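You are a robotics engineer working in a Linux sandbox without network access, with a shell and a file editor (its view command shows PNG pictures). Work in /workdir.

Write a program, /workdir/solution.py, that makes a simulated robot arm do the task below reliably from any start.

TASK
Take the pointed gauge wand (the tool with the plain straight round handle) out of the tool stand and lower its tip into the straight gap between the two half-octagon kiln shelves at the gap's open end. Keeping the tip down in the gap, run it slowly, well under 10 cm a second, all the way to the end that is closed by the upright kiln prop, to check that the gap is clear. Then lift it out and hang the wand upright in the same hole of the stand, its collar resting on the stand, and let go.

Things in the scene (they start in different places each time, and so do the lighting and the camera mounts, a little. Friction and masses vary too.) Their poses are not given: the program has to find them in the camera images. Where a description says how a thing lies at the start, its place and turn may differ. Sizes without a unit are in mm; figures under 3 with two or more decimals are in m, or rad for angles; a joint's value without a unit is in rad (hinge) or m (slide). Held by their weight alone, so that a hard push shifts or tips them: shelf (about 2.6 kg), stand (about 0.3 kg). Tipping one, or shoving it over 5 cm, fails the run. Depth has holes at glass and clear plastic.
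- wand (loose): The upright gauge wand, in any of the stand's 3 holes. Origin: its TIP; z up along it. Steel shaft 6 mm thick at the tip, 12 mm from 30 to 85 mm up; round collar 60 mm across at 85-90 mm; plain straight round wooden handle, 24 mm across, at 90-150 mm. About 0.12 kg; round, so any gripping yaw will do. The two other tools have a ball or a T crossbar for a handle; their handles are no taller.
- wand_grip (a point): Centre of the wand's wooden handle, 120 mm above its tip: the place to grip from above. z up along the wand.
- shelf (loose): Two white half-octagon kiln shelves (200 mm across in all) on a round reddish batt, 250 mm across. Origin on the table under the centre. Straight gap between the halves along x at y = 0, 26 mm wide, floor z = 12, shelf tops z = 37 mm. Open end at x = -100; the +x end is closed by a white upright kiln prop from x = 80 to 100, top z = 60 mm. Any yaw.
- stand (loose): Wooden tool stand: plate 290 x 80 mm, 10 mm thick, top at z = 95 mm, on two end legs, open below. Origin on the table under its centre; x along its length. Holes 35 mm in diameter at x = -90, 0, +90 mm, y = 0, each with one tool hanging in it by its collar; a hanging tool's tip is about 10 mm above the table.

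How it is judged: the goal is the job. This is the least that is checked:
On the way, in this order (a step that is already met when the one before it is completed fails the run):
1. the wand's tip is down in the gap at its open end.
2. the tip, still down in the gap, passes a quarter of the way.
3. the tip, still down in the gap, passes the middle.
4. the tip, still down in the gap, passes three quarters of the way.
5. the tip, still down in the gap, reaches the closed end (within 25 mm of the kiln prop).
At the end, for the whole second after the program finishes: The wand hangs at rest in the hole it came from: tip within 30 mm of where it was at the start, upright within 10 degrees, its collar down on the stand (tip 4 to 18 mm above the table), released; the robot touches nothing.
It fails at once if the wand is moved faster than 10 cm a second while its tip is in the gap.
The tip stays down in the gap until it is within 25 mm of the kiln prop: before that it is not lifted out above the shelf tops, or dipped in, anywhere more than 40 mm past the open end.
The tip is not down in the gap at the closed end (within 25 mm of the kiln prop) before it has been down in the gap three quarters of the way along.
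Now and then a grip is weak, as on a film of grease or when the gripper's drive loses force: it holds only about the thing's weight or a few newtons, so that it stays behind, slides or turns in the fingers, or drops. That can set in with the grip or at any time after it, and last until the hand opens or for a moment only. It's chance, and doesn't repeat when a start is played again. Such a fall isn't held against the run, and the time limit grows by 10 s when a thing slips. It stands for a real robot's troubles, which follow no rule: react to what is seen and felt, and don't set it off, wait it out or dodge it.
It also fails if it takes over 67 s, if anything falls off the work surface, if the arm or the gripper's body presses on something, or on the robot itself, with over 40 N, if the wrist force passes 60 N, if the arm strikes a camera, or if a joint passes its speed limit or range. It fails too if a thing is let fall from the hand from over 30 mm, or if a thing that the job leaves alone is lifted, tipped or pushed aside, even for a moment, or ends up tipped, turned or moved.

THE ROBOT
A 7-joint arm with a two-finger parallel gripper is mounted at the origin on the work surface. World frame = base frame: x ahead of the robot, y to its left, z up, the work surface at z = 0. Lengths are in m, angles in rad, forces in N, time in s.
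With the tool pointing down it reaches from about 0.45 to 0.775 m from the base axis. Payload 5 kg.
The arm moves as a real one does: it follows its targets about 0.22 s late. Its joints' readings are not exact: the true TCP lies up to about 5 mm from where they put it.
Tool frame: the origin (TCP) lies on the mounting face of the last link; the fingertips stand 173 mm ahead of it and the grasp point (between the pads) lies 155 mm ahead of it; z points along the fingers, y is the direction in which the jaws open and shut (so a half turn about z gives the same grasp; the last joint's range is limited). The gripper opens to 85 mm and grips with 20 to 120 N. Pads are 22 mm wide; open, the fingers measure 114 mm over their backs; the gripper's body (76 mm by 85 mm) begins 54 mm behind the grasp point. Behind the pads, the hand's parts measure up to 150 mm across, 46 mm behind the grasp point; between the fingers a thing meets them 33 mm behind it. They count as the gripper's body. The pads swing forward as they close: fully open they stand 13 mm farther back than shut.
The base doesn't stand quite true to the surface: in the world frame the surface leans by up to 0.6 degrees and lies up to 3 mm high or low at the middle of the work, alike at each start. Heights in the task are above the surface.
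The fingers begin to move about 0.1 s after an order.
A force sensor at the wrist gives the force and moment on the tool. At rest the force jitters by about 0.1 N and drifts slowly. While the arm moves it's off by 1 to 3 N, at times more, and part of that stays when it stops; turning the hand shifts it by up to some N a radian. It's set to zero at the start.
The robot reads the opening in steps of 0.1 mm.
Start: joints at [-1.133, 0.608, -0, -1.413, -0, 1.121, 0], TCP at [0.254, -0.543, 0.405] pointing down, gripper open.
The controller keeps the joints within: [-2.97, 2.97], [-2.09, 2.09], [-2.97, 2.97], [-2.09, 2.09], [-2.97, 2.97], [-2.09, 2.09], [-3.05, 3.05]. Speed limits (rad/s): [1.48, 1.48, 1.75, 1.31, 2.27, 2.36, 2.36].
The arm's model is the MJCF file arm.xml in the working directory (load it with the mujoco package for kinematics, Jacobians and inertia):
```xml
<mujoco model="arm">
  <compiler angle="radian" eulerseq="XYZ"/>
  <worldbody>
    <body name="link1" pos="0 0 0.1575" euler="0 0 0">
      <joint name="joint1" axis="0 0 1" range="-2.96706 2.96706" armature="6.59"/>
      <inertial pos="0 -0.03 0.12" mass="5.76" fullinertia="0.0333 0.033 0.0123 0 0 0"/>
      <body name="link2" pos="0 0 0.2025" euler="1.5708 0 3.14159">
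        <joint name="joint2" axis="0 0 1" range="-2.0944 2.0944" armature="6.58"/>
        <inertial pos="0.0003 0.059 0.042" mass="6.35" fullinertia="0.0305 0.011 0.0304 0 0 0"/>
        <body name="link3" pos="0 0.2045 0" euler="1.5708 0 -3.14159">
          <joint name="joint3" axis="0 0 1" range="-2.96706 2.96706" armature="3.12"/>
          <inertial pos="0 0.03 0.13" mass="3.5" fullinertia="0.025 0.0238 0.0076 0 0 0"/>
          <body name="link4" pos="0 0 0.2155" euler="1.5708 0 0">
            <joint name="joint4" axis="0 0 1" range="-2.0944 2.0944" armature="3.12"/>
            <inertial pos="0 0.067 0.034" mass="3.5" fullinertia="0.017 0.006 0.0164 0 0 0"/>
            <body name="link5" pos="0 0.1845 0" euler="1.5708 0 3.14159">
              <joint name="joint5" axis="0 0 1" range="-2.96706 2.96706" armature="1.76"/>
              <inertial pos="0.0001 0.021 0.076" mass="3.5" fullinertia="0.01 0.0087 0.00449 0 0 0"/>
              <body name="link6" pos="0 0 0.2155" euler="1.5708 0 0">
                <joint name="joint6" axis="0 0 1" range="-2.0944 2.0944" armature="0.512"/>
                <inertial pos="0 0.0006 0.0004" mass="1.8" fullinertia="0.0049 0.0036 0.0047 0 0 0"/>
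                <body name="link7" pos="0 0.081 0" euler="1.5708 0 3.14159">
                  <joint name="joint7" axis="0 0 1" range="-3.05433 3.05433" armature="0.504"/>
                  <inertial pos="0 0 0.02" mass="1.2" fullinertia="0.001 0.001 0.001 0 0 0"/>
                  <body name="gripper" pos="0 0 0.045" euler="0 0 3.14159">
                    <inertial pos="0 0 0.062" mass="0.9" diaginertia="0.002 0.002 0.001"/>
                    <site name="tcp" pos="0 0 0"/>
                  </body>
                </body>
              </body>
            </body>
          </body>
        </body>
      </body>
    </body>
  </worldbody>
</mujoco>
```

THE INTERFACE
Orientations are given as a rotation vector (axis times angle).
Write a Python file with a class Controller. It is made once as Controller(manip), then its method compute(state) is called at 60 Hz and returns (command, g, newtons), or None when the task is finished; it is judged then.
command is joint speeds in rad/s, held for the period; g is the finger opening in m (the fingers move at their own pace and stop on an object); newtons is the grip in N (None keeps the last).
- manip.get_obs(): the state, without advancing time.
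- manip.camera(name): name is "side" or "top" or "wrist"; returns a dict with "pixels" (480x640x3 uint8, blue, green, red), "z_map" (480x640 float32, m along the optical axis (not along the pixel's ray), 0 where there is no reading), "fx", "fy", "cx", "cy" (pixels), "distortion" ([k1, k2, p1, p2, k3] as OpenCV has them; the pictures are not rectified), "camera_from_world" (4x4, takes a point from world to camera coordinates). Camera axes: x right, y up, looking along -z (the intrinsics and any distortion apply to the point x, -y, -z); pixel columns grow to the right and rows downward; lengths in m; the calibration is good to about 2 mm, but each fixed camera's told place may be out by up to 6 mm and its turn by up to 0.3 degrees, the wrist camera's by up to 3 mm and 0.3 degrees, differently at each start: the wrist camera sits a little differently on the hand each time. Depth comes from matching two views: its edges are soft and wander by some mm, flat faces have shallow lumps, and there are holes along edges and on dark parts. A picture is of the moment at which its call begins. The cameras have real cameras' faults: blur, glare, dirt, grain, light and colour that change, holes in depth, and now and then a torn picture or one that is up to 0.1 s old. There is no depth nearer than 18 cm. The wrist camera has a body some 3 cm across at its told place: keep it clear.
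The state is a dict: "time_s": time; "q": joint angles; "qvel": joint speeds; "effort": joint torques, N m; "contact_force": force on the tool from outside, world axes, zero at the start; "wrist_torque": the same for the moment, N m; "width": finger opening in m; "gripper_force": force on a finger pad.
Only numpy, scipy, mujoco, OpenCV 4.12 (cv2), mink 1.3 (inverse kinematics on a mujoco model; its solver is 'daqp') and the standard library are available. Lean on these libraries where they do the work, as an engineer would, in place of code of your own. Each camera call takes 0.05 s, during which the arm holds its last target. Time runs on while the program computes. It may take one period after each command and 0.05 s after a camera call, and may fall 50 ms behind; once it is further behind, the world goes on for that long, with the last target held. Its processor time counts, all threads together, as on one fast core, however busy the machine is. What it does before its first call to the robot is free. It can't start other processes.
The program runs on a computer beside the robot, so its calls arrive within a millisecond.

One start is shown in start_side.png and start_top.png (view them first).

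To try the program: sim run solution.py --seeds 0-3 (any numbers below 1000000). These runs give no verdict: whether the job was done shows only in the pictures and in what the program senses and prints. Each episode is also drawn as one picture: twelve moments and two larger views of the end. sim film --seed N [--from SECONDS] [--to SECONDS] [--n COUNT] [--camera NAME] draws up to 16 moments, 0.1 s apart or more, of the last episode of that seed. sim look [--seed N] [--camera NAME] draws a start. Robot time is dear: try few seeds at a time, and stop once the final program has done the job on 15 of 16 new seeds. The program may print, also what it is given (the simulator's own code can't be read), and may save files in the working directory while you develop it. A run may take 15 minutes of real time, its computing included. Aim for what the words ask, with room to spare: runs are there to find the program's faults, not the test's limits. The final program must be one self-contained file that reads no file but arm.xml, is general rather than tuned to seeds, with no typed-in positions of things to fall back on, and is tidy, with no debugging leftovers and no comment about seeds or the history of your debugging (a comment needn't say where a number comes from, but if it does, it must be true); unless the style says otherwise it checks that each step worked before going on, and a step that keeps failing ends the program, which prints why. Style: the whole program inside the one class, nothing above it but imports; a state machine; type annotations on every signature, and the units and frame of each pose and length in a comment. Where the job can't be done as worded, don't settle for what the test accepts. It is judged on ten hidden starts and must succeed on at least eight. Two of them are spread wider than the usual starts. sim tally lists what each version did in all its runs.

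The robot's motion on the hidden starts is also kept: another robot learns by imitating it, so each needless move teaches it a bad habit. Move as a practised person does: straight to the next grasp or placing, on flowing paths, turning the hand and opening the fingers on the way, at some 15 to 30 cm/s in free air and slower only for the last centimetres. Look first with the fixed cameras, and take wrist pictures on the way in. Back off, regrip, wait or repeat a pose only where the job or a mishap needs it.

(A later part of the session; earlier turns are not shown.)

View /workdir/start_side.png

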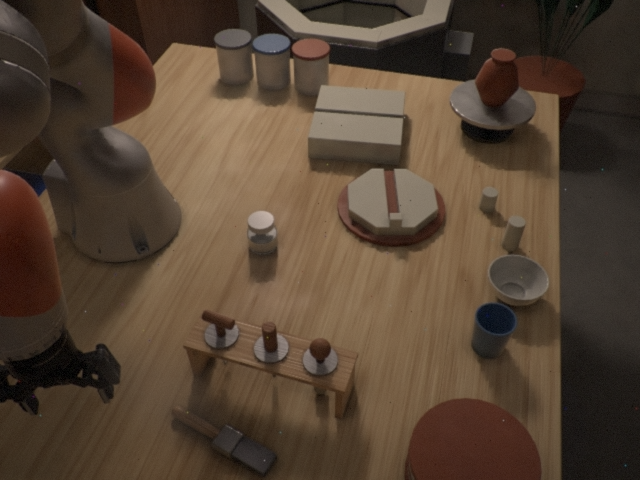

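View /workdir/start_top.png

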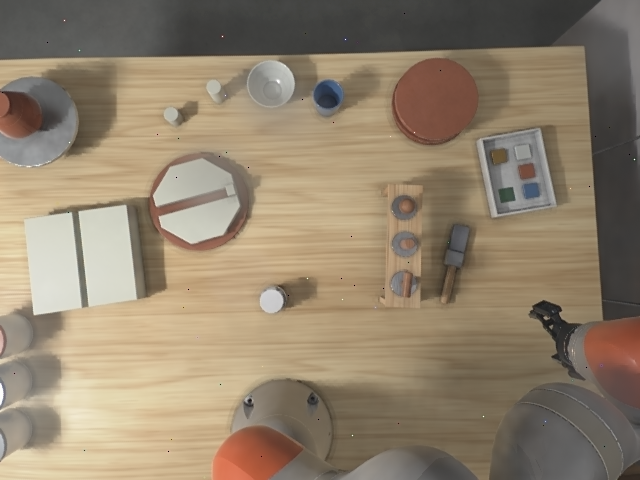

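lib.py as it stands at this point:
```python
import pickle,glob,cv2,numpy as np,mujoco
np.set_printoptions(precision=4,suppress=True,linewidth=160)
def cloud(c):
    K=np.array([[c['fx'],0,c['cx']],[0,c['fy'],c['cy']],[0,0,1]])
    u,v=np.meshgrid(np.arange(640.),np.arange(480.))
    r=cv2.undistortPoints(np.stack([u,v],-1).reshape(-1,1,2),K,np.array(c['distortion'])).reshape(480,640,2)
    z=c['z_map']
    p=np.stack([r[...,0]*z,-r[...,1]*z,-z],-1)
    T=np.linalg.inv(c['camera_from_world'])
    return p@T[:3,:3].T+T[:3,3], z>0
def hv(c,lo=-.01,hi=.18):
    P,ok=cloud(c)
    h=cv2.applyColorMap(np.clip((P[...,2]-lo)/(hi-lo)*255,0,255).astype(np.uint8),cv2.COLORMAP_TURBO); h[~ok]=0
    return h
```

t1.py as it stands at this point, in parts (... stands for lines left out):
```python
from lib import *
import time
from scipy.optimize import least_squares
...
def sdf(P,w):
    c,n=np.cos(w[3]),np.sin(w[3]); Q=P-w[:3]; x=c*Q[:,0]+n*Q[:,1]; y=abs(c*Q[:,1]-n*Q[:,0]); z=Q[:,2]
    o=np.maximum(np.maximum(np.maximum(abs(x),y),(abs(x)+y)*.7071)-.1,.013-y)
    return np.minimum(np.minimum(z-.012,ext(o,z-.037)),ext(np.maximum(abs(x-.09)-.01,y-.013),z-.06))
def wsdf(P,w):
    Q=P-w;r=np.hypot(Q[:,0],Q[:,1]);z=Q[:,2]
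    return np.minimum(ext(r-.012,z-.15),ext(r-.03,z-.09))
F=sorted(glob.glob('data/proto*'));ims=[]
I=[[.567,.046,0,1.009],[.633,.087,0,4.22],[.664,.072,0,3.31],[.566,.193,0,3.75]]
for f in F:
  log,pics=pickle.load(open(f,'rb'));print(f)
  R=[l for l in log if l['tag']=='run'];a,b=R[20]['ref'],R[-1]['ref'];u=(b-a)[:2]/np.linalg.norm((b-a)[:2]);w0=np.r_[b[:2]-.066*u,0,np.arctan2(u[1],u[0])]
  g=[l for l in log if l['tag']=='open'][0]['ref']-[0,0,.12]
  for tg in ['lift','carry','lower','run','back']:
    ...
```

```bash
cd /workdir; cat > solution.py <<'E'
from collections import Counter
from collections.abc import Callable, Generator
from itertools import product
from typing import Any

import cv2
import mink
import mujoco
import numpy as np
from scipy import ndimage
from scipy.optimize import least_squares
from scipy.spatial.transform import Rotation


class Controller:
    """Takes the gauge wand, runs its tip along the gap between the shelves, and hangs it back.

    Each state is a generator that yields once a control period and returns the next state's name:
        survey > reach > grip > lift > carry > enter > probe > withdraw > bring_back > hang > release
    Mishaps lead through back_off (a bump), inspect and regrip (contact or a slip in the gap),
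    or search and retrieve (a dropped wand).

    Units are m, rad, s and N throughout. Frames and poses:
        table frame  the world frame levelled on the work surface, which is its z = 0
        hand frame   the tool's axes, with the origin at the grasp point
        hand pose    [x, y, z, heading, pitch], table frame: the grasp point, the bearing of the
                     hand's x axis, and the fingers' swing from straight down towards that bearing
        wand pose    [x, y, z, heading, pitch], table frame: the tip, and the direction from handle
                     to tip, given as for the fingers
        shelf pose   [x, y, z, yaw], table frame
        hold         [x, y, z, pitch], hand frame: the wand's grip point and its swing about y
    """

    State = Generator[None, None, str]
    Steps = Generator[None, None, None]

    # Robot.
    PERIOD = 1 / 60  # s
    GRASP_OFFSET = 0.155  # m, from the TCP along the tool's z
    JOINT_SPEEDS = (1.48, 1.48, 1.75, 1.31, 2.27, 2.36, 2.36)  # rad/s
    OPENING = 0.058  # m between the pads, to pass over the handle
    GRIP_FORCE, FIRM_FORCE = 30.0, 70.0  # N
    # Outline of the open hand, camera and wrist (m, hand frame): centre x, half x, half y, z.
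    HAND_OUTLINE = ((0, 0.011, 0.037, 0.010), (0, 0.015, 0.050, -0.020), (0, 0.020, 0.075, -0.046),
                    (0, 0.038, 0.043, -0.054), (0, 0.045, 0.045, -0.110), (0.068, 0.020, 0.020, -0.124),
                    (0, 0.050, 0.050, -0.170), (0, 0.070, 0.070, -0.230), (0, 0.080, 0.080, -0.290))

    # Wand (m, from its tip along its axis).
    GRIP_HEIGHT = 0.125  # leaves the handle's end 8 mm short of the palm
    COLLAR_BOTTOM, COLLAR_TOP, WAND_LENGTH = 0.085, 0.090, 0.150
    SHAFT_RADIUS, COLLAR_RADIUS, HANDLE_RADIUS = 0.006, 0.030, 0.0115
    # Stand (m, stand frame).
    PLATE_HALF, PLATE_TOP, HOLES_X, HANGING_TIP_Z = (0.145, 0.040), 0.095, (-0.09, 0.0, 0.09), 0.010
    # Shelf (m, shelf frame).
    SHELF_HALF, GAP_HALF, FLOOR_Z, SHELF_TOP, PROP_X, PROP_TOP = 0.100, 0.013, 0.012, 0.037, 0.080, 0.060
    ENTRY_X, END_X, RUN_Z, ABOVE_GAP_Z = -0.090, 0.067, 0.023, 0.052  # the tip's path

    # Motion.
    TRAVEL_SPEED, NEAR_SPEED, GAP_SPEED, CREEP_SPEED = 0.28, 0.17, 0.04, 0.005  # m/s
    ACCELERATION = 0.8  # m/s^2
    TURN_RADIUS = 0.22  # m of travel that take as long as a turn of 1 rad
    HOVER_Z = 0.240  # m, table frame: grasp point height from which the wrist camera has depth on handles
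    CLEARANCE = 0.030  # m, of the carried tip over whatever lies below
    BUMP_FORCE, BUMP_MOMENT = 9.0, 0.6  # N, N m
    MAX_VISITS = 8  # to any one state

    # Height map over the arm's reach (m, table frame).
    MAP_CORNER, MAP_CELL, MAP_SHAPE = (0.15, -0.75), 0.005, (160, 300)

    def __init__(self, manip: Any) -> None:
        self.manip = manip
        self.model = mujoco.MjModel.from_xml_path("arm.xml")
        self.sensed = mink.Configuration(self.model)
        self.planned = mink.Configuration(self.model)
        self.tcp_task = mink.FrameTask("tcp", "site", position_cost=1.0, orientation_cost=0.5, lm_damping=0.01)
        self.elbow_task = mink.PostureTask(self.model, cost=[0, 0, 0.01, 0, 0, 0, 0])
        self.elbow_task.set_target(np.zeros(7))
        speeds = {f"joint{i + 1}": 0.75 * limit for i, limit in enumerate(self.JOINT_SPEEDS)}
        self.limits = [mink.ConfigurationLimit(self.model, gain=0.2, min_distance_from_limits=0.04),
                       mink.VelocityLimit(self.model, speeds)]

        self.obs = manip.get_obs()
        self.planned.update(self.obs["q"])
        self.world_from_table = np.eye(4)
        self.home = self._hand_pose()  # hand pose at the start
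        self.target = self.home.copy()  # hand pose commanded now
        self.goal = self.home.copy()  # hand pose once all strokes have run out
        self.strokes: list[tuple[list[float], np.ndarray]] = []  # share per period, change of hand pose
        self.opening = float(self.obs["width"])  # m
        self.newtons = self.GRIP_FORCE
        self.rest_wrench = np.zeros(6)  # N and N m, world axes: the sensor's reading without contact
        self.rays: dict[str, np.ndarray] = {}  # per camera: each pixel's point at 1 m depth, camera frame

        self.heights = np.zeros(self.MAP_SHAPE, np.float32)  # m, table frame: the scene at the start
        self.shelf = np.zeros(4)  # shelf pose
        self.stand_yaw = 0.0  # rad, table frame
        self.candidates: list[np.ndarray] = []  # hanging tips, most wand-like first (m, table frame)
        self.hanging = np.zeros(3)  # the wand's tip as last seen in the stand (m, table frame)
        self.hole: np.ndarray | None = None  # the wand's tip as first seen there (m, table frame)
        self.fallen = np.zeros(5)  # wand pose after a drop
        self.hang_heading = 0.0  # rad, table frame
        self.hold = np.zeros(4)
        self.hold_bias = np.zeros(4)  # what a picture of the hold reads above the truth
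        self.outline_score = 0.0  # edge strength of the wand's outline when it was gripped
        self.camera_from_hand = np.eye(4)

        self.holding = False
        self.held_aslant = False  # picked up from where it fell
        self.grip_suspect = False
        self.verdict = ""  # what the run along the gap found; empty until it is over
        self.after_bump = ""  # state to resume after unexpected contact; empty where contact is expected
        self.resume = ""
        self.visits: Counter[str] = Counter()
        self.state = ""
        self._switch("survey")

    # ------------------------------------------------------------------ state machine

    def compute(self, state: dict[str, Any]) -> tuple[np.ndarray, float, float] | None:
        """Returns joint speeds (rad/s), finger opening (m) and grip (N), or None at the end."""
        self.obs = state
        self._watch()
        while self.state != "end":
            try:
                next(self.routine)
            except StopIteration as finished:
                self._switch(finished.value)
            else:
                return self._advance(), self.opening, self.newtons
        return None

    def _switch(self, state: str) -> None:
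        self.visits[state] += 1
        if self.visits[state] > self.MAX_VISITS:
            state = self._give_up(f"step '{state}' keeps failing")
        self.state, self.after_bump = state, ""
        if state != "end":
            self.routine = getattr(self, f"_state_{state}")()

    def _give_up(self, reason: str) -> str:
        print(f"Stopped in '{self.state}': {reason}.")
        return "end"

    def _watch(self) -> None:
        """Interrupts the running state when the wand is lost or the hand bumps into something."""
        if self.holding and self.obs["width"] < self.HANDLE_RADIUS:
            print("The wand has left the fingers.")
            self.holding = False
            self._halt()
            self._switch("search")
            return
        if self.holding and self.obs["gripper_force"] < 0.3 * self.GRIP_FORCE:
            self.grip_suspect = True
        if self.after_bump:
            load = self._load()
            if np.linalg.norm(load[:3]) > self.BUMP_FORCE or np.linalg.norm(load[3:]) > self.BUMP_MOMENT:
                print(f"Unexpected contact in '{self.state}'.")
                self.resume = self.after_bump
                self._switch("back_off")
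            else:
                self.rest_wrench += load * self.PERIOD / 0.5

    # ------------------------------------------------------------------ states of the job

    def _state_survey(self) -> State:
        """Finds the table, the shelf, the stand and the wand with the fixed cameras."""
        for _ in range(4):
            clouds = [self._cloud(name, self.manip.camera(name)) for name in ("top", "side")]
            frames = [self._table_frame(cloud) for cloud in clouds]
            clouds = [self._apply(np.linalg.inv(frame), cloud) for frame, cloud in zip(frames, clouds)]
            self.heights = self._height_map(clouds[0])
            if self._find_shelf(clouds) and self._find_tools(clouds):
                self.world_from_table = np.mean(frames, axis=0)
                self.home = self._hand_pose()
                self.target, self.goal = self.home.copy(), self.home.copy()
                self.hanging = self.candidates.pop(0)
                return "reach"
            yield
        return self._give_up("the fixed cameras do not show both the shelf and the stand")

    def _state_reach(self) -> State:
        """Goes over the wand, confirms it with the wrist camera on the way, and comes down around it."""
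        self.after_bump, self.opening = "reach", self.OPENING
        heading = self._nearest_heading(self.stand_yaw, self.hanging)

        def aim(tip: np.ndarray) -> None:
            self.hanging = tip
            self._go(np.r_[tip[:2], self.HOVER_Z, heading, 0], self.TRAVEL_SPEED)

        aim(self.hanging)
        yield from self._until(0.11)
        if not (yield from self._home_in(self._sight_hanging_wand, aim)):
            if self.hole is not None:
                return "search"
            if not self.candidates:
                return self._give_up("no tool in the stand has a plain round handle")
            self.hanging = self.candidates.pop(0)
            return "reach"
        if self.hole is None:
            self.hole = self.hanging.copy()
            self._erase_wand_from_map()
        self.hang_heading, self.hold = heading, np.zeros(4)
        yield from self._until(0.035)
        self._go(self._upright(self.hanging, heading), self.NEAR_SPEED)
        yield from self._until(0.0005)
        yield from self._wait(0.12)
        return "grip"

    def _state_grip(self) -> State:
        """Closes on the handle and records how a good hold looks to the wrist camera."""
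        if not (yield from self._close(self.GRIP_FORCE)):
            yield from self._open()
            self._go(np.r_[self.goal[:2], self.HOVER_Z, self.goal[3:]], self.NEAR_SPEED)
            yield from self._until(0.02)
            return "reach"
        self.held_aslant = False
        self._learn_hold(self.manip.camera("wrist"))
        return "lift"

    def _state_lift(self) -> State:
        """Draws the wand out of its hole, and hangs it back for a new grip if it does not follow."""
        height = self._cruise_height(self._gap_point(self.ENTRY_X, 0), 0.03)
        self._go(self._upright(np.r_[self.hanging[:2], height], self.goal[3]), self.TRAVEL_SPEED)
        yield from self._until(height - self.hanging[2] - 0.055)
        self.after_bump = "hang"
        self._check_hold(self.manip.camera("wrist"))
        if self.grip_suspect:
            self._halt()
            yield from self._settle()
            return "hang"
        yield from self._until(0.02)
        return "carry"

    def _state_carry(self) -> State:
        """Carries the wand over the open end, sighting the shelf on the way.

        The jaws are turned to close along the gap, so that the wand is pushed by a pad's face.
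        """
        self.after_bump = "carry"
        entry = self._gap_point(self.ENTRY_X, 0)
        heading = self._nearest_heading(self.shelf[3] + np.pi / 2, entry)
        height = self._tip(self.goal)[2]

        def aim(ends: np.ndarray) -> None:
            self._go(self._upright(np.r_[ends[:2], height], heading), self.TRAVEL_SPEED)

        aim(entry)
        yield from self._until(0.10)
        if not (yield from self._home_in(self._sight_gap, aim)):
            self.verdict = "The wrist camera cannot make out the gap, so it was not checked."
            return "bring_back"
        yield from self._until(0.035)
        return "enter"

    def _state_enter(self) -> State:
        """Lowers the tip into the gap's open end."""
        self.after_bump = "carry"
        self._steer_tip(self._gap_point(self.ENTRY_X, self.ABOVE_GAP_Z), self.NEAR_SPEED)
        yield from self._until(0.02)
        self._sight_gap()
        self._steer_tip(self._gap_point(self.ENTRY_X, self.ABOVE_GAP_Z), self.NEAR_SPEED)
        yield from self._until(0.002)
        self._steer_tip(self._gap_point(self.ENTRY_X, self.RUN_Z), self.GAP_SPEED)
        yield from self._until(0.001)
        return "regrip" if self.grip_suspect else "probe"

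    def _state_probe(self) -> State:
        """Runs the tip along the gap, feeling for contact and looking at the hold now and then."""
        self._steer_tip(self._gap_point(self.END_X, self.RUN_Z), self.GAP_SPEED)
        touches = 0
        for look_at in (0.105, 0.055, 0.004, 0.0):  # m still to go
            while self._remaining() > look_at:
                yield
                touches = touches + 1 if self._tip_touches() else 0
                if touches >= 3 or self.grip_suspect:
                    return "inspect"
            if look_at:
                self._check_hold(self.manip.camera("wrist"))
        if self._gap_x(self._tip(self._hand_pose())) < self.PROP_X - 0.025:
            return "inspect"
        self.verdict = "The gap is clear."
        return "withdraw"

    def _state_withdraw(self) -> State:
        """Lifts the tip slowly out of the gap, making sure that the wand comes along."""
        self.after_bump = "bring_back"
        x = self._gap_x(self._tip(self.goal))
        self._steer_tip(self._gap_point(x, self.SHELF_TOP + 0.010), self.GAP_SPEED)
        yield from self._until(0.008)
        self._check_hold(self.manip.camera("wrist"))
        if self.grip_suspect:
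            self._halt()
            return "regrip"
        yield from self._until(0.002)
        return "bring_back"

    def _state_bring_back(self) -> State:
        """Rises and carries the wand over its hole."""
        self.after_bump = "bring_back"
        height = self._cruise_height(self.hole, 0.13 if self.held_aslant else 0.03)
        rise = height + self.GRIP_HEIGHT - self.hold[2] - self.goal[2]
        self._go(self.goal + [0, 0, max(rise, 0), 0, 0], self.TRAVEL_SPEED)
        yield from self._until(0.025)
        above = np.r_[self.hole[:2], height]
        self._go(self._upright(above, self.hang_heading), self.TRAVEL_SPEED)
        yield from self._until(0.10)
        self._check_hold(self.manip.camera("wrist"))
        self._go(self._upright(above, self.hang_heading), self.TRAVEL_SPEED)
        yield from self._until(0.012)
        return "hang"

    def _state_hang(self) -> State:
        """Lowers the wand through its hole until the collar is felt to rest on the stand."""
        self.after_bump = "bring_back"
        self._check_hold(self.manip.camera("wrist"))
        unsure = self.held_aslant or self.grip_suspect or self.hold.any()
        margin = 0.008 if unsure else 0.0015  # m above the expected seat, where feeling begins
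        self._go(self._upright(self.hole + [0, 0, margin], self.hang_heading),
                 self.NEAR_SPEED / 2 if unsure else self.NEAR_SPEED)
        yield from self._until(0.0003)
        self.after_bump = ""
        yield from self._feel_down(margin + 0.008, 3.5)
        return "release"

    def _state_release(self) -> State:
        """Lets go, rises clear, and checks that the wand hangs in its hole."""
        yield from self._open()
        self._go(np.r_[self.goal[:2], self.HOVER_Z, self.goal[3:]], self.TRAVEL_SPEED)
        self.hanging = self.hole.copy()
        if not self.verdict or self.held_aslant:
            yield from self._until(0.02)
            return "confirm" if self.verdict else "reach"
        return "confirm"

    def _state_confirm(self) -> State:
        """Ends the job once the wrist camera shows the wand hanging where it was taken from."""
        heading = self._nearest_heading(self.stand_yaw, self.hole) if self.goal[4] else self.goal[3]
        self._go(np.r_[self.hole[:2], self.HOVER_Z, heading, 0], self.TRAVEL_SPEED)
        yield from self._settle()
        for _ in range(3):
            tip = self._sight_hanging_wand()
            if tip is not None and abs(tip[2] - self.hole[2]) < 0.006:
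                print(f"{self.verdict} The wand hangs in its hole.")
                return "end"
            yield
        return "search"

    # ------------------------------------------------------------------ states for mishaps

    def _state_back_off(self) -> State:
        """Retreats upwards from an unexpected contact, and shifts the aim the way it pushed."""
        push = self._tip_force()
        self._recoil()
        yield from self._until(0.0)
        if self.holding and self.resume == "bring_back" and np.linalg.norm(push) > 1.0:
            self.hole[:2] += 0.004 * push / np.linalg.norm(push)
        self._go(self.goal + [0, 0, 0.03, 0, 0], self.GAP_SPEED)
        yield from self._settle()
        if self.holding:
            self._check_hold(self.manip.camera("wrist"))
        else:
            self._go(np.r_[self.goal[:2], max(self.goal[2], self.HOVER_Z), self.goal[3:]], self.NEAR_SPEED)
            yield from self._until(0.01)
        self.rest_wrench += self._load()
        return self.resume

    def _state_inspect(self) -> State:
        """Stops in the gap and tells a slip from a wall, the floor, the prop or an obstruction."""
        self._halt()
        yield from self._settle()
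        push, lift = self._tip_force(), self._load()[2]
        self._check_hold(self.manip.camera("wrist"))
        if self.grip_suspect:
            return "regrip"
        x = self._gap_x(self._tip(self.goal))
        along = np.array([np.cos(self.shelf[3]), np.sin(self.shelf[3])])
        across = np.array([-along[1], along[0]])
        if lift > max(2.5, np.linalg.norm(push)):
            self.shelf[2] += 0.003
        elif abs(push @ across) > max(0.15, abs(push @ along)):
            self.shelf[:2] += 0.003 * np.sign(push @ across) * across
        elif push @ along < -2.0:
            at_prop = x > self.PROP_X - 0.025
            self.verdict = "The gap is clear." if at_prop else f"The gap is blocked {x + self.SHELF_HALF:.3f} m in."
            self._steer_tip(self._gap_point(x - 0.003, self.RUN_Z), self.GAP_SPEED)
            return "withdraw"
        else:
            self.rest_wrench += self._load()
        self._steer_tip(self._gap_point(x, self.RUN_Z), self.GAP_SPEED)
        yield from self._settle()
        return "probe"

    def _state_regrip(self) -> State:
        """Stands the wand on the gap's floor and renews the grip, its tip staying in the gap.

        A weak grip slides down the handle until the palm steadies the wand, and the fingers can then
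        open. One that meets resistance before that has recovered, and is kept.
        """
        yield from self._settle()
        self._check_hold(self.manip.camera("wrist"))
        drop = self._tip(self.goal)[2] - self.shelf[2] - self.FLOOR_Z - 0.004
        self._go(self.goal - [0, 0, max(drop, 0), 0, 0], self.GAP_SPEED)
        yield from self._until(0.0)
        yield from self._feel_down(self.hold[2] + 0.020, 6.0)
        yield from self._settle()
        self._check_hold(self.manip.camera("wrist"))
        if self.hold[2] < -0.004 or self.obs["gripper_force"] < 0.3 * self.GRIP_FORCE:
            yield from self._open(2 * self.HANDLE_RADIUS + 0.012)
            if not (yield from self._close(self.GRIP_FORCE)):
                return "search"
            self._check_hold(self.manip.camera("wrist"))
        self.grip_suspect = False
        self._steer_tip(self._gap_point(self._gap_x(self._tip(self.goal)), self.RUN_Z), self.GAP_SPEED)
        yield from self._settle()
        self.rest_wrench += self._load()
        return "withdraw" if self.verdict else "probe"

    def _state_search(self) -> State:
        """Rises and looks for the lost wand: in its hole first, then wherever something new lies."""
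        self.opening = self.OPENING
        view = np.r_[self.goal[:2], self.HOVER_Z + 0.04, self.goal[3], 0]
        self._go(np.r_[view[:3], self.goal[3:]], self.NEAR_SPEED)
        yield from self._until(0.02)
        previous = None
        for _ in range(24):
            self._go(view, self.TRAVEL_SPEED)
            yield from self._settle()
            near, overhead = self._look("wrist"), self._look("top")
            if self._hole_is_filled(near) or self._hole_is_filled(overhead):
                self.hanging = self.hole.copy()
                return "confirm" if self.verdict else "reach"
            wand = self._fit_fallen_wand(self._new_thing(near), previous)
            if wand is None:
                thing = self._new_thing(overhead)
                spot = np.median(thing[:, :2], axis=0) if len(thing) else self.home[:2]
                spot *= np.clip(np.linalg.norm(spot), 0.45, 0.74) / np.linalg.norm(spot)
                view = np.r_[spot, view[2], np.arctan2(spot[1], spot[0]), 0]
            elif previous is not None and np.linalg.norm(self._on_wand(wand, 0.1) - self._on_wand(previous, 0.1)) < 0.002:
                self.fallen = wand
                return "retrieve"
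            else:
                yield from self._wait(0.3)
            previous = wand
        return self._give_up("the wand is nowhere to be seen at rest")

    def _state_retrieve(self) -> State:
        """Picks up the fallen wand with the hand aslant, so that it can be turned upright and hung."""
        plan = self._plan_retrieval()
        if plan is None:
            return self._give_up("the fallen wand cannot be reached without a collision")
        heading, slant, self.hang_heading = plan
        self.after_bump = "search"
        grasp, _ = self._fallen_grasp(heading, slant)
        self._go(np.r_[self._backed(grasp)[:2], self.goal[2], grasp[3:]], self.TRAVEL_SPEED)
        yield from self._until(0.04)
        self._go(self._backed(grasp), self.NEAR_SPEED)
        yield from self._settle()
        wand = self._fit_fallen_wand(self._new_thing(self._look("wrist")), self.fallen)
        if wand is not None:
            self.fallen = wand
        grasp, self.hold = self._fallen_grasp(heading, slant)
        self._go(self._backed(grasp), self.NEAR_SPEED)
        self._go(grasp, self.NEAR_SPEED / 2)
        yield from self._settle()
        self.after_bump = ""
        if not (yield from self._close(self.FIRM_FORCE)):
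            yield from self._open()
            return "search"
        self.held_aslant = True
        self._go(self.goal + [0, 0, 0.03, 0, 0], self.GAP_SPEED)  # slow, as the tip may lie in the gap
        yield from self._until(0.002)
        return "bring_back"

    # ------------------------------------------------------------------ steps shared by states

    def _wait(self, seconds: float) -> Steps:
        for _ in range(round(seconds / self.PERIOD)):
            yield

    def _until(self, distance: float) -> Steps:
        """Waits until the target is within a distance (m) of the goal."""
        while self._remaining() > distance:
            yield

    def _settle(self) -> Steps:
        """Waits until the lagging arm has caught up with the goal."""
        yield from self._until(0.0)
        yield from self._wait(0.3)

    def _close(self, newtons: float) -> Generator[None, None, bool]:
        """Closes the fingers; True if they press on something as thick as the handle."""
        self.opening, self.newtons = 0.0, newtons
        pressing = 0
        for _ in range(round(1.2 / self.PERIOD)):
            yield
            pressing = pressing + 1 if self.obs["gripper_force"] > 0.6 * newtons else 0
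            if pressing >= 3:
                self.holding = abs(self.obs["width"] - 2 * self.HANDLE_RADIUS) < 0.005
                self.grip_suspect = False
                return self.holding
        return False

    def _open(self, width: float = OPENING) -> Steps:
        """Opens the fingers to a width (m) and waits until they are off the handle."""
        self.holding, self.opening = False, width
        for _ in range(round(1.0 / self.PERIOD)):
            yield
            if self.obs["width"] > 2 * self.HANDLE_RADIUS + 0.008:
                return

    def _feel_down(self, depth: float, newtons: float) -> Steps:
        """Creeps down by at most a depth (m), until something pushes back with the given force."""
        self._go(self.goal - [0, 0, depth, 0, 0], self.CREEP_SPEED)
        while self.strokes and self._load()[2] < newtons:
            yield
        if self.strokes:
            self._recoil()

    def _home_in(self, sight: Callable[[], np.ndarray | None],
                 aim: Callable[[np.ndarray], None]) -> Generator[None, None, bool]:
        """Re-aims by wrist pictures until two agree, as a single one may be stale or torn.

        A sighting is one or more points (m, table frame). False if none can be confirmed.
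        """
        sightings: list[np.ndarray] = []
        tries_at_rest = 0
        while tries_at_rest < 4:
            tries_at_rest += not self.strokes
            seen = sight()
            if seen is not None:
                aim(seen)
                if any(np.abs(seen - earlier).max() < 0.003 for earlier in sightings):
                    return True
                sightings.append(seen)
            yield from self._wait(0.2)
        return False

    # ------------------------------------------------------------------ motion

    def _go(self, pose: np.ndarray, speed: float) -> None:
        """Adds a smooth stroke from the goal to a hand pose, at up to a speed (m/s).

        Strokes overlap those still under way, which rounds corners and blends in corrections.
        """
        change, self.goal = pose - self.goal, pose.copy()
        length = self._length(change)
        if length < 1e-6:
            return
        ramp = max(min(speed / self.ACCELERATION, np.sqrt(length / self.ACCELERATION)), 0.12)  # s
        cruise = np.ones(int(np.ceil(max(length / speed, ramp) / self.PERIOD)))
        shares = np.convolve(cruise, np.hanning(round(1.3 * ramp / self.PERIOD) + 2)[1:-1])
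        self.strokes.append((list(shares / shares.sum()), change))

    def _steer_tip(self, tip: np.ndarray, speed: float) -> None:
        """Takes the upright wand's tip to a point (m, table frame) at up to a speed (m/s)."""
        self._go(self._upright(tip, self.goal[3]), speed)

    def _halt(self) -> None:
        self.strokes, self.goal = [], self.target.copy()

    def _recoil(self) -> None:
        """Pulls the target back to where the lagging hand is, so that it presses no further."""
        self._halt()
        here = np.r_[self._hand_pose()[:3], self.target[3:]]
        self.strokes, self.goal = [([0.25] * 4, here - self.target)], here

    def _length(self, change: np.ndarray) -> float:
        """Size (m) of a change of hand pose, counting a turn as the travel that takes as long."""
        return max(np.linalg.norm(change[:3]), self.TURN_RADIUS * np.linalg.norm(change[3:]))

    def _remaining(self) -> float:
        """Distance (m) from the target to the goal."""
        return self._length(self.goal - self.target) if self.strokes else 0.0

    def _advance(self) -> np.ndarray:
        """Moves the target on by one period and returns the joint speeds (rad/s) that follow it."""
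        for shares, change in self.strokes:
            self.target = self.target + shares.pop(0) * change
        self.strokes = [stroke for stroke in self.strokes if stroke[0]]
        return self._track(self.planned, self.target, self.PERIOD)

    def _track(self, arm: mink.Configuration, pose: np.ndarray, seconds: float) -> np.ndarray:
        """Steps an arm model towards a hand pose and returns the joint speeds (rad/s) used."""
        tcp = self.world_from_table @ self._frame(pose)
        tcp[:3, 3] -= self.GRASP_OFFSET * tcp[:3, 2]
        self.tcp_task.set_target(mink.SE3.from_matrix(tcp))
        speeds = mink.solve_ik(arm, [self.tcp_task, self.elbow_task], seconds, "daqp", 1e-5, limits=self.limits)
        arm.integrate_inplace(speeds, seconds)
        return speeds

    def _nearest_heading(self, axis: float, place: np.ndarray) -> float:
        """The heading (rad) along an axis that needs the least turn and suits the wrist at a place (m)."""
        options = axis + np.pi * np.arange(-4, 5)
        options = options[np.abs(options - np.arctan2(place[1], place[0])) < 2.5]
        return options[np.abs(options - self.goal[3]).argmin()]

    def _cruise_height(self, place: np.ndarray, half_width: float) -> float:
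        """Tip height (m) that clears a corridor of a half width (m) to a place (m), table frame."""
        path = np.linspace(self.goal[:2], place[:2], 80)
        highest = self._ground(path, half_width).max()
        return max(highest, self.PLATE_TOP) + self.CLEARANCE + self.hole[2] - self.HANGING_TIP_Z

    # ------------------------------------------------------------------ geometry and touch

    @staticmethod
    def _apply(transform: np.ndarray, points: np.ndarray) -> np.ndarray:
        return points @ transform[:3, :3].T + transform[:3, 3]

    @staticmethod
    def _frame(pose: np.ndarray) -> np.ndarray:
        """The transform from the hand frame to the table frame at a hand pose."""
        frame = np.eye(4)
        frame[:3, :3] = Rotation.from_euler("ZXY", [pose[3], np.pi, pose[4]]).as_matrix()
        frame[:3, 3] = pose[:3]
        return frame

    @staticmethod
    def _pointing(pose: np.ndarray) -> np.ndarray:
        """Unit vector (table frame) along the fingers of a hand pose, or to the tip of a wand pose."""
        return np.array([np.sin(pose[4]) * np.cos(pose[3]), np.sin(pose[4]) * np.sin(pose[3]), -np.cos(pose[4])])

    def _world_from_hand(self, arm: mink.Configuration) -> np.ndarray:
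        frame = arm.get_transform_frame_to_world("tcp", "site").as_matrix()
        frame[:3, 3] += self.GRASP_OFFSET * frame[:3, 2]
        return frame

    def _hand_pose(self) -> np.ndarray:
        """The hand pose that the joint readings give."""
        self.sensed.update(self.obs["q"])
        frame = np.linalg.inv(self.world_from_table) @ self._world_from_hand(self.sensed)
        return np.r_[frame[:3, 3], np.arctan2(frame[0, 1], -frame[1, 1]), np.arctan2(frame[2, 0], -frame[2, 2])]

    def _tip(self, pose: np.ndarray, hold: np.ndarray | None = None) -> np.ndarray:
        """The held wand's tip (m, table frame) at a hand pose."""
        hold = self.hold if hold is None else hold
        return self._apply(self._frame(pose), hold[:3] + self.GRIP_HEIGHT * np.array([np.sin(hold[3]), 0, np.cos(hold[3])]))

    def _upright(self, tip: np.ndarray, heading: float, hold: np.ndarray | None = None) -> np.ndarray:
        """The hand pose that holds the wand upright with its tip at a point (m, table frame)."""
        hold = self.hold if hold is None else hold
        pose = np.array([0, 0, 0, heading, -hold[3]])
        pose[:3] = tip - self._tip(pose, hold)
        return pose

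    def _on_wand(self, wand: np.ndarray, height: float) -> np.ndarray:
        """The point (m, table frame) of a wand pose's axis at a height (m) above its tip."""
        return wand[:3] - height * self._pointing(wand)

    def _backed(self, pose: np.ndarray) -> np.ndarray:
        """A hand pose drawn back along the fingers, far enough for depth pictures."""
        return np.r_[pose[:3] - 0.10 * self._pointing(pose), pose[3:]]

    def _gap_point(self, x: float, z: float) -> np.ndarray:
        """The point (m, table frame) at x and z (m, shelf frame) on the gap's centre plane."""
        return self.shelf[:3] + [x * np.cos(self.shelf[3]), x * np.sin(self.shelf[3]), z]

    def _gap_x(self, point: np.ndarray) -> float:
        """A point's (m, table frame) place along the gap (m, shelf frame)."""
        return self._in_frame(point[None], self.shelf)[0][0]

    @staticmethod
    def _in_frame(points: np.ndarray, pose: np.ndarray) -> tuple[np.ndarray, np.ndarray, np.ndarray]:
        """x, y and z (m) of points in the frame at [x, y, z, yaw], all given in the table frame."""
        x, y, z = (points - pose[:3]).T
        cos, sin = np.cos(pose[3]), np.sin(pose[3])
        return cos * x + sin * y, cos * y - sin * x, z

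    def _load(self) -> np.ndarray:
        """Force (N) and moment (N m) on the tool from contact, world axes."""
        return np.r_[self.obs["contact_force"], self.obs["wrist_torque"]] - self.rest_wrench

    def _tip_force(self) -> np.ndarray:
        """Level force (N, world x and y) on the upright wand's tip, from the moment, which is the quieter signal."""
        moment = self._load()[3:]
        return np.array([-moment[1], moment[0]]) / (self.GRASP_OFFSET + self.GRIP_HEIGHT)

    def _tip_touches(self) -> bool:
        return np.linalg.norm(self._tip_force()) > 0.35 or self._load()[2] > 4.0

    # ------------------------------------------------------------------ point clouds and the height map

    @staticmethod
    def _intrinsics(picture: dict[str, Any]) -> tuple[np.ndarray, np.ndarray]:
        matrix = np.array([[picture["fx"], 0, picture["cx"]], [0, picture["fy"], picture["cy"]], [0, 0, 1]])
        return matrix, np.asarray(picture["distortion"], float)

    def _cloud(self, name: str, picture: dict[str, Any]) -> np.ndarray:
        """A picture's points (m, world frame)."""
        stride = 2 if name == "wrist" else 1
        depth = picture["z_map"][::stride, ::stride]
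        if name not in self.rays:
            rows, columns = np.indices(depth.shape, dtype=np.float32) * stride
            pixels = np.stack([columns, rows], axis=-1).reshape(-1, 1, 2)
            x, y = cv2.undistortPoints(pixels, *self._intrinsics(picture))[:, 0].T
            self.rays[name] = np.stack([x, -y, -np.ones_like(x)], axis=1)
        depth = depth.ravel()
        return self._apply(np.linalg.inv(picture["camera_from_world"]), self.rays[name][depth > 0] * depth[depth > 0, None])

    def _look(self, name: str, picture: dict[str, Any] | None = None) -> np.ndarray:
        """The points (m, table frame) of a camera's picture; a new one is taken if none is given."""
        return self._apply(np.linalg.inv(self.world_from_table), self._cloud(name, picture or self.manip.camera(name)))

    @staticmethod
    def _around(points: np.ndarray, centre: np.ndarray, radius: float, low: float, high: float) -> np.ndarray:
        """The points within an upright cylinder (all in m, table frame)."""
        points = points[(points[:, 2] > low) & (points[:, 2] < high)]
        return points[np.hypot(points[:, 0] - centre[0], points[:, 1] - centre[1]) < radius]

    @staticmethod
    def _thinned(points: np.ndarray, count: int) -> np.ndarray:
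        return points[np.random.default_rng(0).permutation(len(points))[:count]]

    def _table_frame(self, cloud: np.ndarray) -> np.ndarray:
        """The transform from the table frame to the world frame, by a plane through a cloud (m, world frame)."""
        points = self._around(cloud[::11], np.zeros(2), 0.85, -0.03, 0.03)
        centre = np.r_[points[:, :2].mean(axis=0), 0]
        basis = np.c_[points[:, :2] - centre[:2], np.ones(len(points))]
        flat = np.ones(len(points), bool)
        for tolerance in (0.008, 0.005, 0.005, 0.005):  # m
            plane = np.linalg.lstsq(basis[flat], points[flat, 2], rcond=None)[0]
            flat = np.abs(basis @ plane - points[:, 2]) < tolerance
        frame = np.eye(4)
        frame[:3, :3] = Rotation.from_rotvec([plane[1], -plane[0], 0]).as_matrix()
        frame[:3, 3] = centre + [0, 0, plane[2]] - frame[:3, :3] @ centre
        return frame

    def _cells(self, points: np.ndarray) -> tuple[np.ndarray, np.ndarray]:
        """Map indices of points (m, table frame); those outside fall on the map's border."""
        cells = np.rint((points[:, :2] - self.MAP_CORNER) / self.MAP_CELL).astype(int)
        return cells[:, 0].clip(0, self.MAP_SHAPE[0] - 1), cells[:, 1].clip(0, self.MAP_SHAPE[1] - 1)

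    def _height_map(self, cloud: np.ndarray) -> np.ndarray:
        """Heights (m) of a cloud (table frame) below the hand's starting height, without stray points."""
        cloud = cloud[cloud[:, 2] < 0.21]
        heights = np.zeros(self.MAP_SHAPE, np.float32)
        np.maximum.at(heights, self._cells(cloud), cloud[:, 2].astype(np.float32))
        return cv2.medianBlur(heights, 3)

    def _ground(self, points: np.ndarray, margin: float) -> np.ndarray:
        """Greatest mapped height (m) within a margin (m) of each point (m, table frame)."""
        size = 2 * round(margin / self.MAP_CELL) + 1
        return cv2.dilate(self.heights, cv2.getStructuringElement(cv2.MORPH_ELLIPSE, (size, size)))[self._cells(points)]

    def _erase_wand_from_map(self) -> None:
        x, y = np.indices(self.MAP_SHAPE) * self.MAP_CELL + np.reshape(self.MAP_CORNER - self.hole[:2], (2, 1, 1))
        wand = np.hypot(x, y) < 0.045
        self.heights[wand] = np.minimum(self.heights[wand], self.PLATE_TOP)

    def _match(self, low: float, high: float, outline: np.ndarray) -> tuple[float, np.ndarray]:
        """Score (1 at best) and place (m, table frame) of the best free-standing patch of heights (m).

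        The outline is a grid of signed distances (m) from the patch's edge.
        """
        inside = outline < 0
        kernel = (inside * 1.0 - ((outline > 0.005) & (outline < 0.025))) / inside.sum()
        scores = cv2.filter2D(((self.heights > low) & (self.heights < high)).astype(np.float32), -1, kernel)
        return scores.max(), np.array(np.unravel_index(scores.argmax(), scores.shape)) * self.MAP_CELL + self.MAP_CORNER

    # ------------------------------------------------------------------ finding things

    @staticmethod
    def _solid(side: np.ndarray, top: np.ndarray) -> np.ndarray:
        """Signed distance (m) to a prism, from those to its side and its end."""
        return np.where((side > 0) & (top > 0), np.hypot(side, top), np.maximum(side, top))

    def _shelf_distance(self, shelf: np.ndarray, points: np.ndarray) -> np.ndarray:
        """Signed distance (m) of points (m, table frame) from the batt, shelves and prop at a shelf pose."""
        x, y, z = self._in_frame(points, shelf)
        y = np.abs(y)
        octagon = np.maximum(np.maximum(np.abs(x), y), (np.abs(x) + y) / np.sqrt(2)) - self.SHELF_HALF
        halves = self._solid(np.maximum(octagon, self.GAP_HALF - y), z - self.SHELF_TOP)
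        prop = self._solid(np.maximum(np.maximum(self.PROP_X - x, x - self.SHELF_HALF), y - self.GAP_HALF), z - self.PROP_TOP)
        return np.minimum(z - self.FLOOR_Z, np.minimum(halves, prop))

    def _wand_distance(self, wand: np.ndarray, points: np.ndarray) -> np.ndarray:
        """Signed distance (m) of points (m, table frame) from the wand at a wand pose."""
        offsets = points - wand[:3]
        along = -offsets @ self._pointing(wand)
        radial = np.sqrt(np.maximum((offsets ** 2).sum(axis=1) - along ** 2, 1e-12))
        shaft_radius = np.interp(along, [0, 0.03], [self.SHAFT_RADIUS / 2, self.SHAFT_RADIUS])
        parts = ((shaft_radius, 0, self.COLLAR_TOP), (self.COLLAR_RADIUS, self.COLLAR_BOTTOM, self.COLLAR_TOP),
                 (self.HANDLE_RADIUS, self.COLLAR_BOTTOM, self.WAND_LENGTH))
        return np.min([self._solid(radial - radius, np.maximum(low - along, along - high))
                       for radius, low, high in parts], axis=0)

    def _upright_wand_distance(self, tip: np.ndarray, points: np.ndarray) -> np.ndarray:
        """Signed distance (m) of points from the upright wand with its tip at a point (m, table frame)."""
        return self._wand_distance(np.r_[tip, 0, 0], points)

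    @staticmethod
    def _fit(distance: Callable[[np.ndarray, np.ndarray], np.ndarray], guess: np.ndarray, points: np.ndarray,
             tolerance: float) -> tuple[np.ndarray, float]:
        """The pose that best lays a shape on points, and the share of them within a tolerance (m) of it."""
        scale = np.r_[np.ones(3), np.full(len(guess) - 3, 10.0)]
        fit = least_squares(distance, guess, args=(points,), loss="cauchy", f_scale=tolerance / 1.5,
                            x_scale=scale, max_nfev=20, ftol=1e-4)
        return fit.x, np.mean(np.abs(fit.fun) < tolerance)

    def _find_shelf(self, clouds: list[np.ndarray]) -> bool:
        """Sets the shelf pose from the top and side clouds (m, table frame)."""
        radius = np.hypot(*np.mgrid[-28:29, -28:29]) * self.MAP_CELL
        score, centre = self._match(self.SHELF_TOP - 0.010, self.SHELF_TOP + 0.012, radius - self.SHELF_HALF - 0.003)
        if score < 0.5:
            return False
        views = [self._thinned(self._around(cloud, centre, 0.118, -0.01, 0.075), 4000) for cloud in clouds]
        guesses = [np.r_[centre, 0, yaw] for yaw in np.linspace(-np.pi, np.pi, 72, endpoint=False)]
        misfits = [np.abs(self._shelf_distance(guess, views[0][:1500])).mean() for guess in guesses]
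        shelf, share = self._fit(self._shelf_distance, guesses[np.argmin(misfits)], views[0], 0.005)
        ways = [shelf, shelf + [0, 0, 0, np.pi]]
        self.shelf = ways[np.argmin([np.abs(self._shelf_distance(way, np.vstack(views))).sum() for way in ways])]
        return share > 0.75

    def _find_tools(self, clouds: list[np.ndarray]) -> bool:
        """Finds the stand and ranks its tools by how slim their handles are, from clouds (m, table frame)."""
        x, y = np.mgrid[-36:37, -36:37] * self.MAP_CELL
        yaws = np.linspace(-np.pi / 2, np.pi / 2, 48, endpoint=False)
        matches = [self._match(self.PLATE_TOP - 0.010, 0.175,
                               np.maximum(np.abs(x * np.cos(yaw) + y * np.sin(yaw)) - self.PLATE_HALF[0],
                                          np.abs(y * np.cos(yaw) - x * np.sin(yaw)) - self.PLATE_HALF[1])) for yaw in yaws]
        best = np.argmax([score for score, _ in matches])
        (score, centre), self.stand_yaw = matches[best], yaws[best]
        tips, spreads = [], []
        for hole_x in self.HOLES_X:
            hole = centre + hole_x * np.array([np.cos(self.stand_yaw), np.sin(self.stand_yaw)])
            tops = [self._around(cloud, hole, 0.042, 0.138, 0.175)[:, :2] for cloud in clouds]
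            tops = [top for top in tops if len(top) >= 15]
            if tops:
                tips.append(np.r_[np.median(tops[0], axis=0), self.HANGING_TIP_Z])
                spreads.append(np.mean([np.median(np.linalg.norm(top - top.mean(axis=0), axis=1)) for top in tops]))
        self.candidates = [tips[i] for i in np.argsort(spreads)]
        return score > 0.6 and len(tips) == len(self.HOLES_X)

    def _sight_hanging_wand(self) -> np.ndarray | None:
        """The hanging wand's tip (m, table frame) by the wrist camera; None if no plain handle is seen."""
        cloud = self._around(self._look("wrist"), self.hanging, 0.07, 0.08, 0.18)
        top = self._around(cloud, self.hanging, 0.04, 0.14, 0.18)
        if len(top) < 60:
            return None
        guess = np.r_[np.median(top[:, :2], axis=0), np.percentile(top[:, 2], 80) - self.WAND_LENGTH]
        points = self._around(cloud, guess, 0.026, guess[2] + self.COLLAR_BOTTOM, 0.18)
        tip, share = self._fit(self._upright_wand_distance, guess, points, 0.002)
        fits_top = np.mean(np.abs(self._upright_wand_distance(tip, top)) < 0.003)
        return tip if share > 0.85 and fits_top > 0.9 else None

    def _sight_gap(self) -> np.ndarray | None:
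        """Updates the shelf pose and the hold by the wrist camera.

        Returns the two ends of the tip's run (m, table frame), or None if the gap is not seen well.
        """
        picture = self.manip.camera("wrist")
        self._check_hold(picture)
        points = self._thinned(self._around(self._look("wrist", picture), self.shelf, 0.118, -0.01, 0.075), 2500)
        if len(points) < 1500:
            return None
        shelf, share = self._fit(self._shelf_distance, self.shelf, points, 0.003)
        x, y, _ = self._in_frame(points, shelf)
        in_gap = x[(np.abs(y) < self.GAP_HALF) & (np.abs(x) < self.SHELF_HALF)]
        if share < 0.88 or len(in_gap) < 100 or np.ptp(in_gap) < 0.08:
            return None
        if self.state == "carry" or np.abs(shelf - self.shelf)[:3].max() < 0.003:
            self.shelf = shelf
        return np.r_[self._gap_point(self.ENTRY_X, 0), self._gap_point(self.END_X, 0)]

    # ------------------------------------------------------------------ the wand in the hand

    def _outline_pixels(self, picture: dict[str, Any], holds: np.ndarray) -> tuple[np.ndarray, np.ndarray]:
        """Pixels of the collar's rim and the handle's two ends for each hold, and their bearings in 15 degree steps."""
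        rings = ((self.COLLAR_RADIUS, self.COLLAR_TOP - 0.002, np.r_[-5:6, -5:6]),
                 (self.HANDLE_RADIUS, self.COLLAR_TOP, np.r_[-4:5]),
                 (self.HANDLE_RADIUS, self.WAND_LENGTH, np.r_[-4:5, 8:17]))
        radius, height, bearing = np.array([(r, h, step) for r, h, steps in rings for step in steps]).T
        x, y = radius * np.cos(bearing * np.pi / 12), radius * np.sin(bearing * np.pi / 12)
        z = self.GRIP_HEIGHT - height
        cos, sin = np.cos(holds[:, 3:]), np.sin(holds[:, 3:])
        points = np.stack(np.broadcast_arrays(cos * x + sin * z, y, cos * z - sin * x), axis=-1) + holds[:, None, :3]
        seen = self._apply(self.camera_from_hand, points)
        # This close to the picture's centre the lens distortion is below a pixel.
        pixels = seen[..., :2] / seen[..., 2:] * [-picture["fx"], picture["fy"]] + [picture["cx"], picture["cy"]]
        return pixels, bearing.astype(int) % 12

    def _match_hold(self, picture: dict[str, Any], start: np.ndarray, span: np.ndarray) -> tuple[np.ndarray, float]:
        """The hold within a span of a start whose outline best follows the picture's edges, and its score."""
        top, left, size = 170, 200, (300, 250)  # pixels: the part of the picture that shows the held wand
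        patch = np.sqrt(picture["pixels"][top:top + size[0], left:left + size[1]].astype(np.float32))
        patch = cv2.GaussianBlur(patch, (0, 0), 1.0)
        dx, dy = cv2.Sobel(patch, -1, 1, 0), cv2.Sobel(patch, -1, 0, 1)
        xx, xy, yy = (cv2.transform(a * b, np.ones((1, 3))) for a, b in ((dx, dx), (dx, dy), (dy, dy)))
        edges = []
        for bearing in np.arange(12) * np.pi / 12:
            nx, ny = float(np.sin(bearing)), float(-np.cos(bearing))
            strength = np.sqrt(np.maximum(nx * nx * xx + 2 * nx * ny * xy + ny * ny * yy, 0))
            edges.append(strength / (strength + 4.0))
        edges = np.array(edges)
        step = np.array([0.0015, 0.0015, 0.003, 0.03]) * (span > 0)
        for _ in range(3):
            offsets = [np.arange(-s, s + 1e-9, d) if d else [0.0] for s, d in zip(span, step)]
            holds = start + np.stack(np.meshgrid(*offsets), axis=-1).reshape(-1, 4)
            pixels, bearings = self._outline_pixels(picture, holds)
            rows = np.rint(pixels[..., 1] - top).astype(int).clip(0, size[0] - 1)
            columns = np.rint(pixels[..., 0] - left).astype(int).clip(0, size[1] - 1)
            scores = edges[bearings, rows, columns].mean(axis=1)
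            start, span, step = holds[scores.argmax()], step, step / 2
        return start, scores.max()

    def _learn_hold(self, picture: dict[str, Any]) -> None:
        """Calibrates pictures of the hold against the wand as it was gripped, still resting in the stand."""
        self.sensed.update(self.obs["q"])
        self.camera_from_hand = picture["camera_from_world"] @ self._world_from_hand(self.sensed)
        self.hold_bias, self.outline_score = self._match_hold(picture, np.zeros(4), np.array([0.0045, 0.006, 0.003, 0]))

    def _check_hold(self, picture: dict[str, Any]) -> None:
        """Updates the hold, and squeezes harder, if the wand is seen to have slid or turned."""
        if self.held_aslant:
            return
        seen, score = self._match_hold(picture, self.hold_bias + [0, 0, 0.015, 0], np.array([0.006, 0, 0.027, 0.24]))
        hold = seen - self.hold_bias
        moved = np.linalg.norm(self._tip(self.goal, hold) - self._tip(self.goal))
        if score > 0.7 * self.outline_score and moved > 0.0045:
            print(f"The wand's tip has moved {1000 * moved:.0f} mm in the hand.")
            self.hold, self.grip_suspect, self.newtons = hold, True, self.FIRM_FORCE

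    # ------------------------------------------------------------------ a fallen wand

    def _hole_is_filled(self, cloud: np.ndarray) -> bool:
        """Whether a cloud (m, table frame) shows an upright handle over the wand's hole."""
        handle = self._around(cloud, self.hole, 0.03, 0.148, 0.175)
        beside = self._around(cloud, self.hole, 0.05, 0.125, 0.175)
        return len(handle) > 25 and len(self._around(beside, self.hole, 0.035, 0, 1)) > 0.9 * len(beside)

    def _new_thing(self, cloud: np.ndarray) -> np.ndarray:
        """The points (m, table frame) of the largest low thing in a cloud that was not there at the start."""
        cloud = self._around(cloud, np.zeros(2), 0.9, -0.02, 0.18)
        cloud = cloud[(cloud[:, 0] > self.MAP_CORNER[0]) & (np.hypot(cloud[:, 0], cloud[:, 1]) > 0.25)]
        if len(cloud) == 0:
            return cloud
        rise = cloud[:, 2] - self._ground(cloud, 0.015)
        new = cloud[rise - np.median(rise) > 0.008]
        occupied = np.zeros(self.MAP_SHAPE, bool)
        occupied[self._cells(new)] = True
        labels, _ = ndimage.label(ndimage.binary_dilation(occupied, iterations=2))
        areas = np.bincount(labels[ndimage.binary_opening(occupied, np.ones((2, 2)))], minlength=1)
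        return new[labels[self._cells(new)] == areas.argmax()] if areas.max() >= 20 else new[:0]

    def _fit_fallen_wand(self, points: np.ndarray, guess: np.ndarray | None) -> np.ndarray | None:
        """The wand pose that fits wrist camera points (m, table frame); None if they are not the wand."""
        if len(points) < 120:
            return None
        points = self._thinned(points, 500)
        fits = [] if guess is None else [self._fit(self._wand_distance, guess, points, 0.0025)]
        if not fits or fits[0][1] < 0.8:
            middle = np.median(points, axis=0) - [0, 0, 0.01]
            for heading, pitch in product(np.arange(8) * np.pi / 4, (0.6, 1.25, 1.85)):
                start = np.r_[middle, heading, pitch]
                start[:3] += 0.1 * self._pointing(start)
                start, _ = self._fit(self._wand_distance, start, points[:150], 0.01)
                fits.append(self._fit(self._wand_distance, start, points, 0.0025))
        wand, share = fits[np.argmax([share for _, share in fits])]
        x, y, z = self._pointing(wand)
        return np.r_[wand[:3], np.arctan2(y, x), np.arccos(-z)] if share > 0.7 else None

    def _fallen_grasp(self, heading: float, slant: float) -> tuple[np.ndarray, np.ndarray]:
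        """Hand pose and hold for the fallen wand, near a heading and at a slant to its axis (rad)."""
        half_turns = round((heading - self.fallen[3]) / np.pi)
        sign = -1 if half_turns % 2 else 1
        pose = np.r_[self._on_wand(self.fallen, self.GRIP_HEIGHT), self.fallen[3] + half_turns * np.pi,
                     sign * (self.fallen[4] - slant)]
        shallow = 0.005  # m: keeps the fingertips off whatever the handle lies on
        pose[:3] -= shallow * self._pointing(pose)
        return pose, np.array([0, 0, shallow, sign * slant])

    def _room(self, pose: np.ndarray) -> float:
        """Least height (m) of the open hand over the mapped scene at a hand pose."""
        outline = np.array([(centre + i * half_x, j * half_y, z) for centre, half_x, half_y, z in self.HAND_OUTLINE
                            for i, j in product((-1, 0, 1), (-1, -0.5, 0, 0.5, 1))])
        points = self._apply(self._frame(pose), outline)
        return np.min(points[:, 2] - self._ground(points, 0.005))

    def _can_follow(self, poses: list[np.ndarray]) -> bool:
        """Whether the arm can go from the goal through hand poses in straight lines."""
        arm = mink.Configuration(self.model, self.planned.q)
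        for start, stop in zip([self.goal, *poses], poses):
            steps = int(self._length(stop - start) / 0.015) + 2
            for pose in [*np.linspace(start, stop, steps), stop, stop]:
                self._track(arm, pose, 0.1)
                error = np.linalg.norm(self.tcp_task.compute_error(arm))
                if error > 0.05:
                    return False
            if error > 0.003:
                return False
        return True

    def _plan_retrieval(self) -> tuple[float, float, float] | None:
        """Grasp heading, slant to the wand and hanging heading (rad) with room for the hand, within reach."""
        plans = []
        bearing, hole_bearing = np.arctan2(self.fallen[1], self.fallen[0]), np.arctan2(self.hole[1], self.hole[0])
        for half_turns, slant in product(range(-2, 3), np.radians([0, 20, 35, 45, 55, 65, 75])):
            heading = self.fallen[3] + half_turns * np.pi
            grasp, hold = self._fallen_grasp(heading, slant)
            if abs(heading - bearing) > 3.3 or abs(grasp[4]) > 1.1:
                continue
            room = min(self._room(grasp), self._room((grasp + self._backed(grasp)) / 2))
            for hang_heading in self.stand_yaw + np.pi * np.array([-1.5, -0.5, 0.5, 1.5]):
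                hang = self._upright(self.hole, hang_heading, hold)
                least = min(room, self._room(hang))
                if abs(hang_heading - hole_bearing) < 2.8 and least > -0.002:
                    turning = abs(heading - self.goal[3]) + abs(hang_heading - heading)
                    camera_sees_shaft = half_turns % 2 == 0
                    cost = slant ** 2 + grasp[4] ** 2 + 0.1 * turning - 0.5 * camera_sees_shaft - 80 * min(least, 0.012)
                    plans.append((cost, heading, slant, hang_heading))
        for _, heading, slant, hang_heading in sorted(plans):
            grasp, hold = self._fallen_grasp(heading, slant)
            hang = self._upright(self.hole, hang_heading, hold)
            above = hang + [0, 0, 0.18, 0, 0]
            if self._can_follow([np.r_[self._backed(grasp)[:2], self.goal[2], grasp[3:]], self._backed(grasp), grasp,
                                 np.r_[grasp[:2], above[2], grasp[3:]], above, hang]):
                return heading, slant, hang_heading
        return None
E
cat > t2.py <<'E'
from lib import *
import time, solution
C=solution.Controller
class M:
    def __init__(s,obs,p): s.o=obs;s.p=p
    def get_obs(s): return s.o
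    def camera(s,n): return s.p[n]
def mk(obs,p):
    c=C(M(obs,p));t=time.process_time()
    try: next(c.routine)
    except StopIteration as e: r=e.value
    return c,r,time.process_time()-t
ims=[]
for f in sorted(glob.glob('data/start*')):
  d=pickle.load(open(f,'rb'))
  for k in (0,1):
    c,r,t=mk(d['obs'],{n:d[n][k] for n in ('top','side')});print(r,round(t,2),c.shelf,round(c.stand_yaw,2),c.hanging,c.home)
  im=d['top'][0]['pixels'].copy();p=d['top'][0]
  for X,col in ((c.hanging+[0,0,.15],(0,255,0)),(c._gap_point(-.09,.02),(255,0,0))):
    x=p['camera_from_world']@c.world_from_table@np.r_[X,1];cv2.circle(im,(int(p['cx']-p['fx']*x[0]/x[2]),int(p['cy']+p['fy']*x[1]/x[2])),7,col,1)
  ims.append(cv2.resize(im[80:340,130:490],None,fx=1.3,fy=1.3))
cv2.imwrite('m.png',np.vstack([np.hstack(ims[:4]),np.hstack(ims[4:])]))
for f in sorted(glob.glob('data/proto*')):
  log,pics=pickle.load(open(f,'rb'));c,r,t=mk(pics[0][2],{'top':pics[0][3],'side':pics[1][3]});c.GRIP_HEIGHT=.12
  for t,n,st,p in pics:
    if n!='wrist':continue
    c.obs=st
    if t in('approach','hover','rel'): c.manip.p['wrist']=p;print(t,c._sight_hanging_wand())
    if t=='closed': c._learn_hold(p);print('ref',c.hold_bias*1e3,c.outline_score)
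    if t in('lift','carry','over','lower','run','back'):
      t0=time.process_time();h,s=c._match_hold(p,c.hold_bias+[0,0,.015,0],np.array([.006,0,.027,.24]));h=h-c.hold_bias
      print(t,(h*1e3).round(1),round(s,2),((c._tip(c.goal,h)-c._tip(c.goal))*1e3).round(1),round(time.process_time()-t0,3))
E
OMP_NUM_THREADS=1 python t2.py
```

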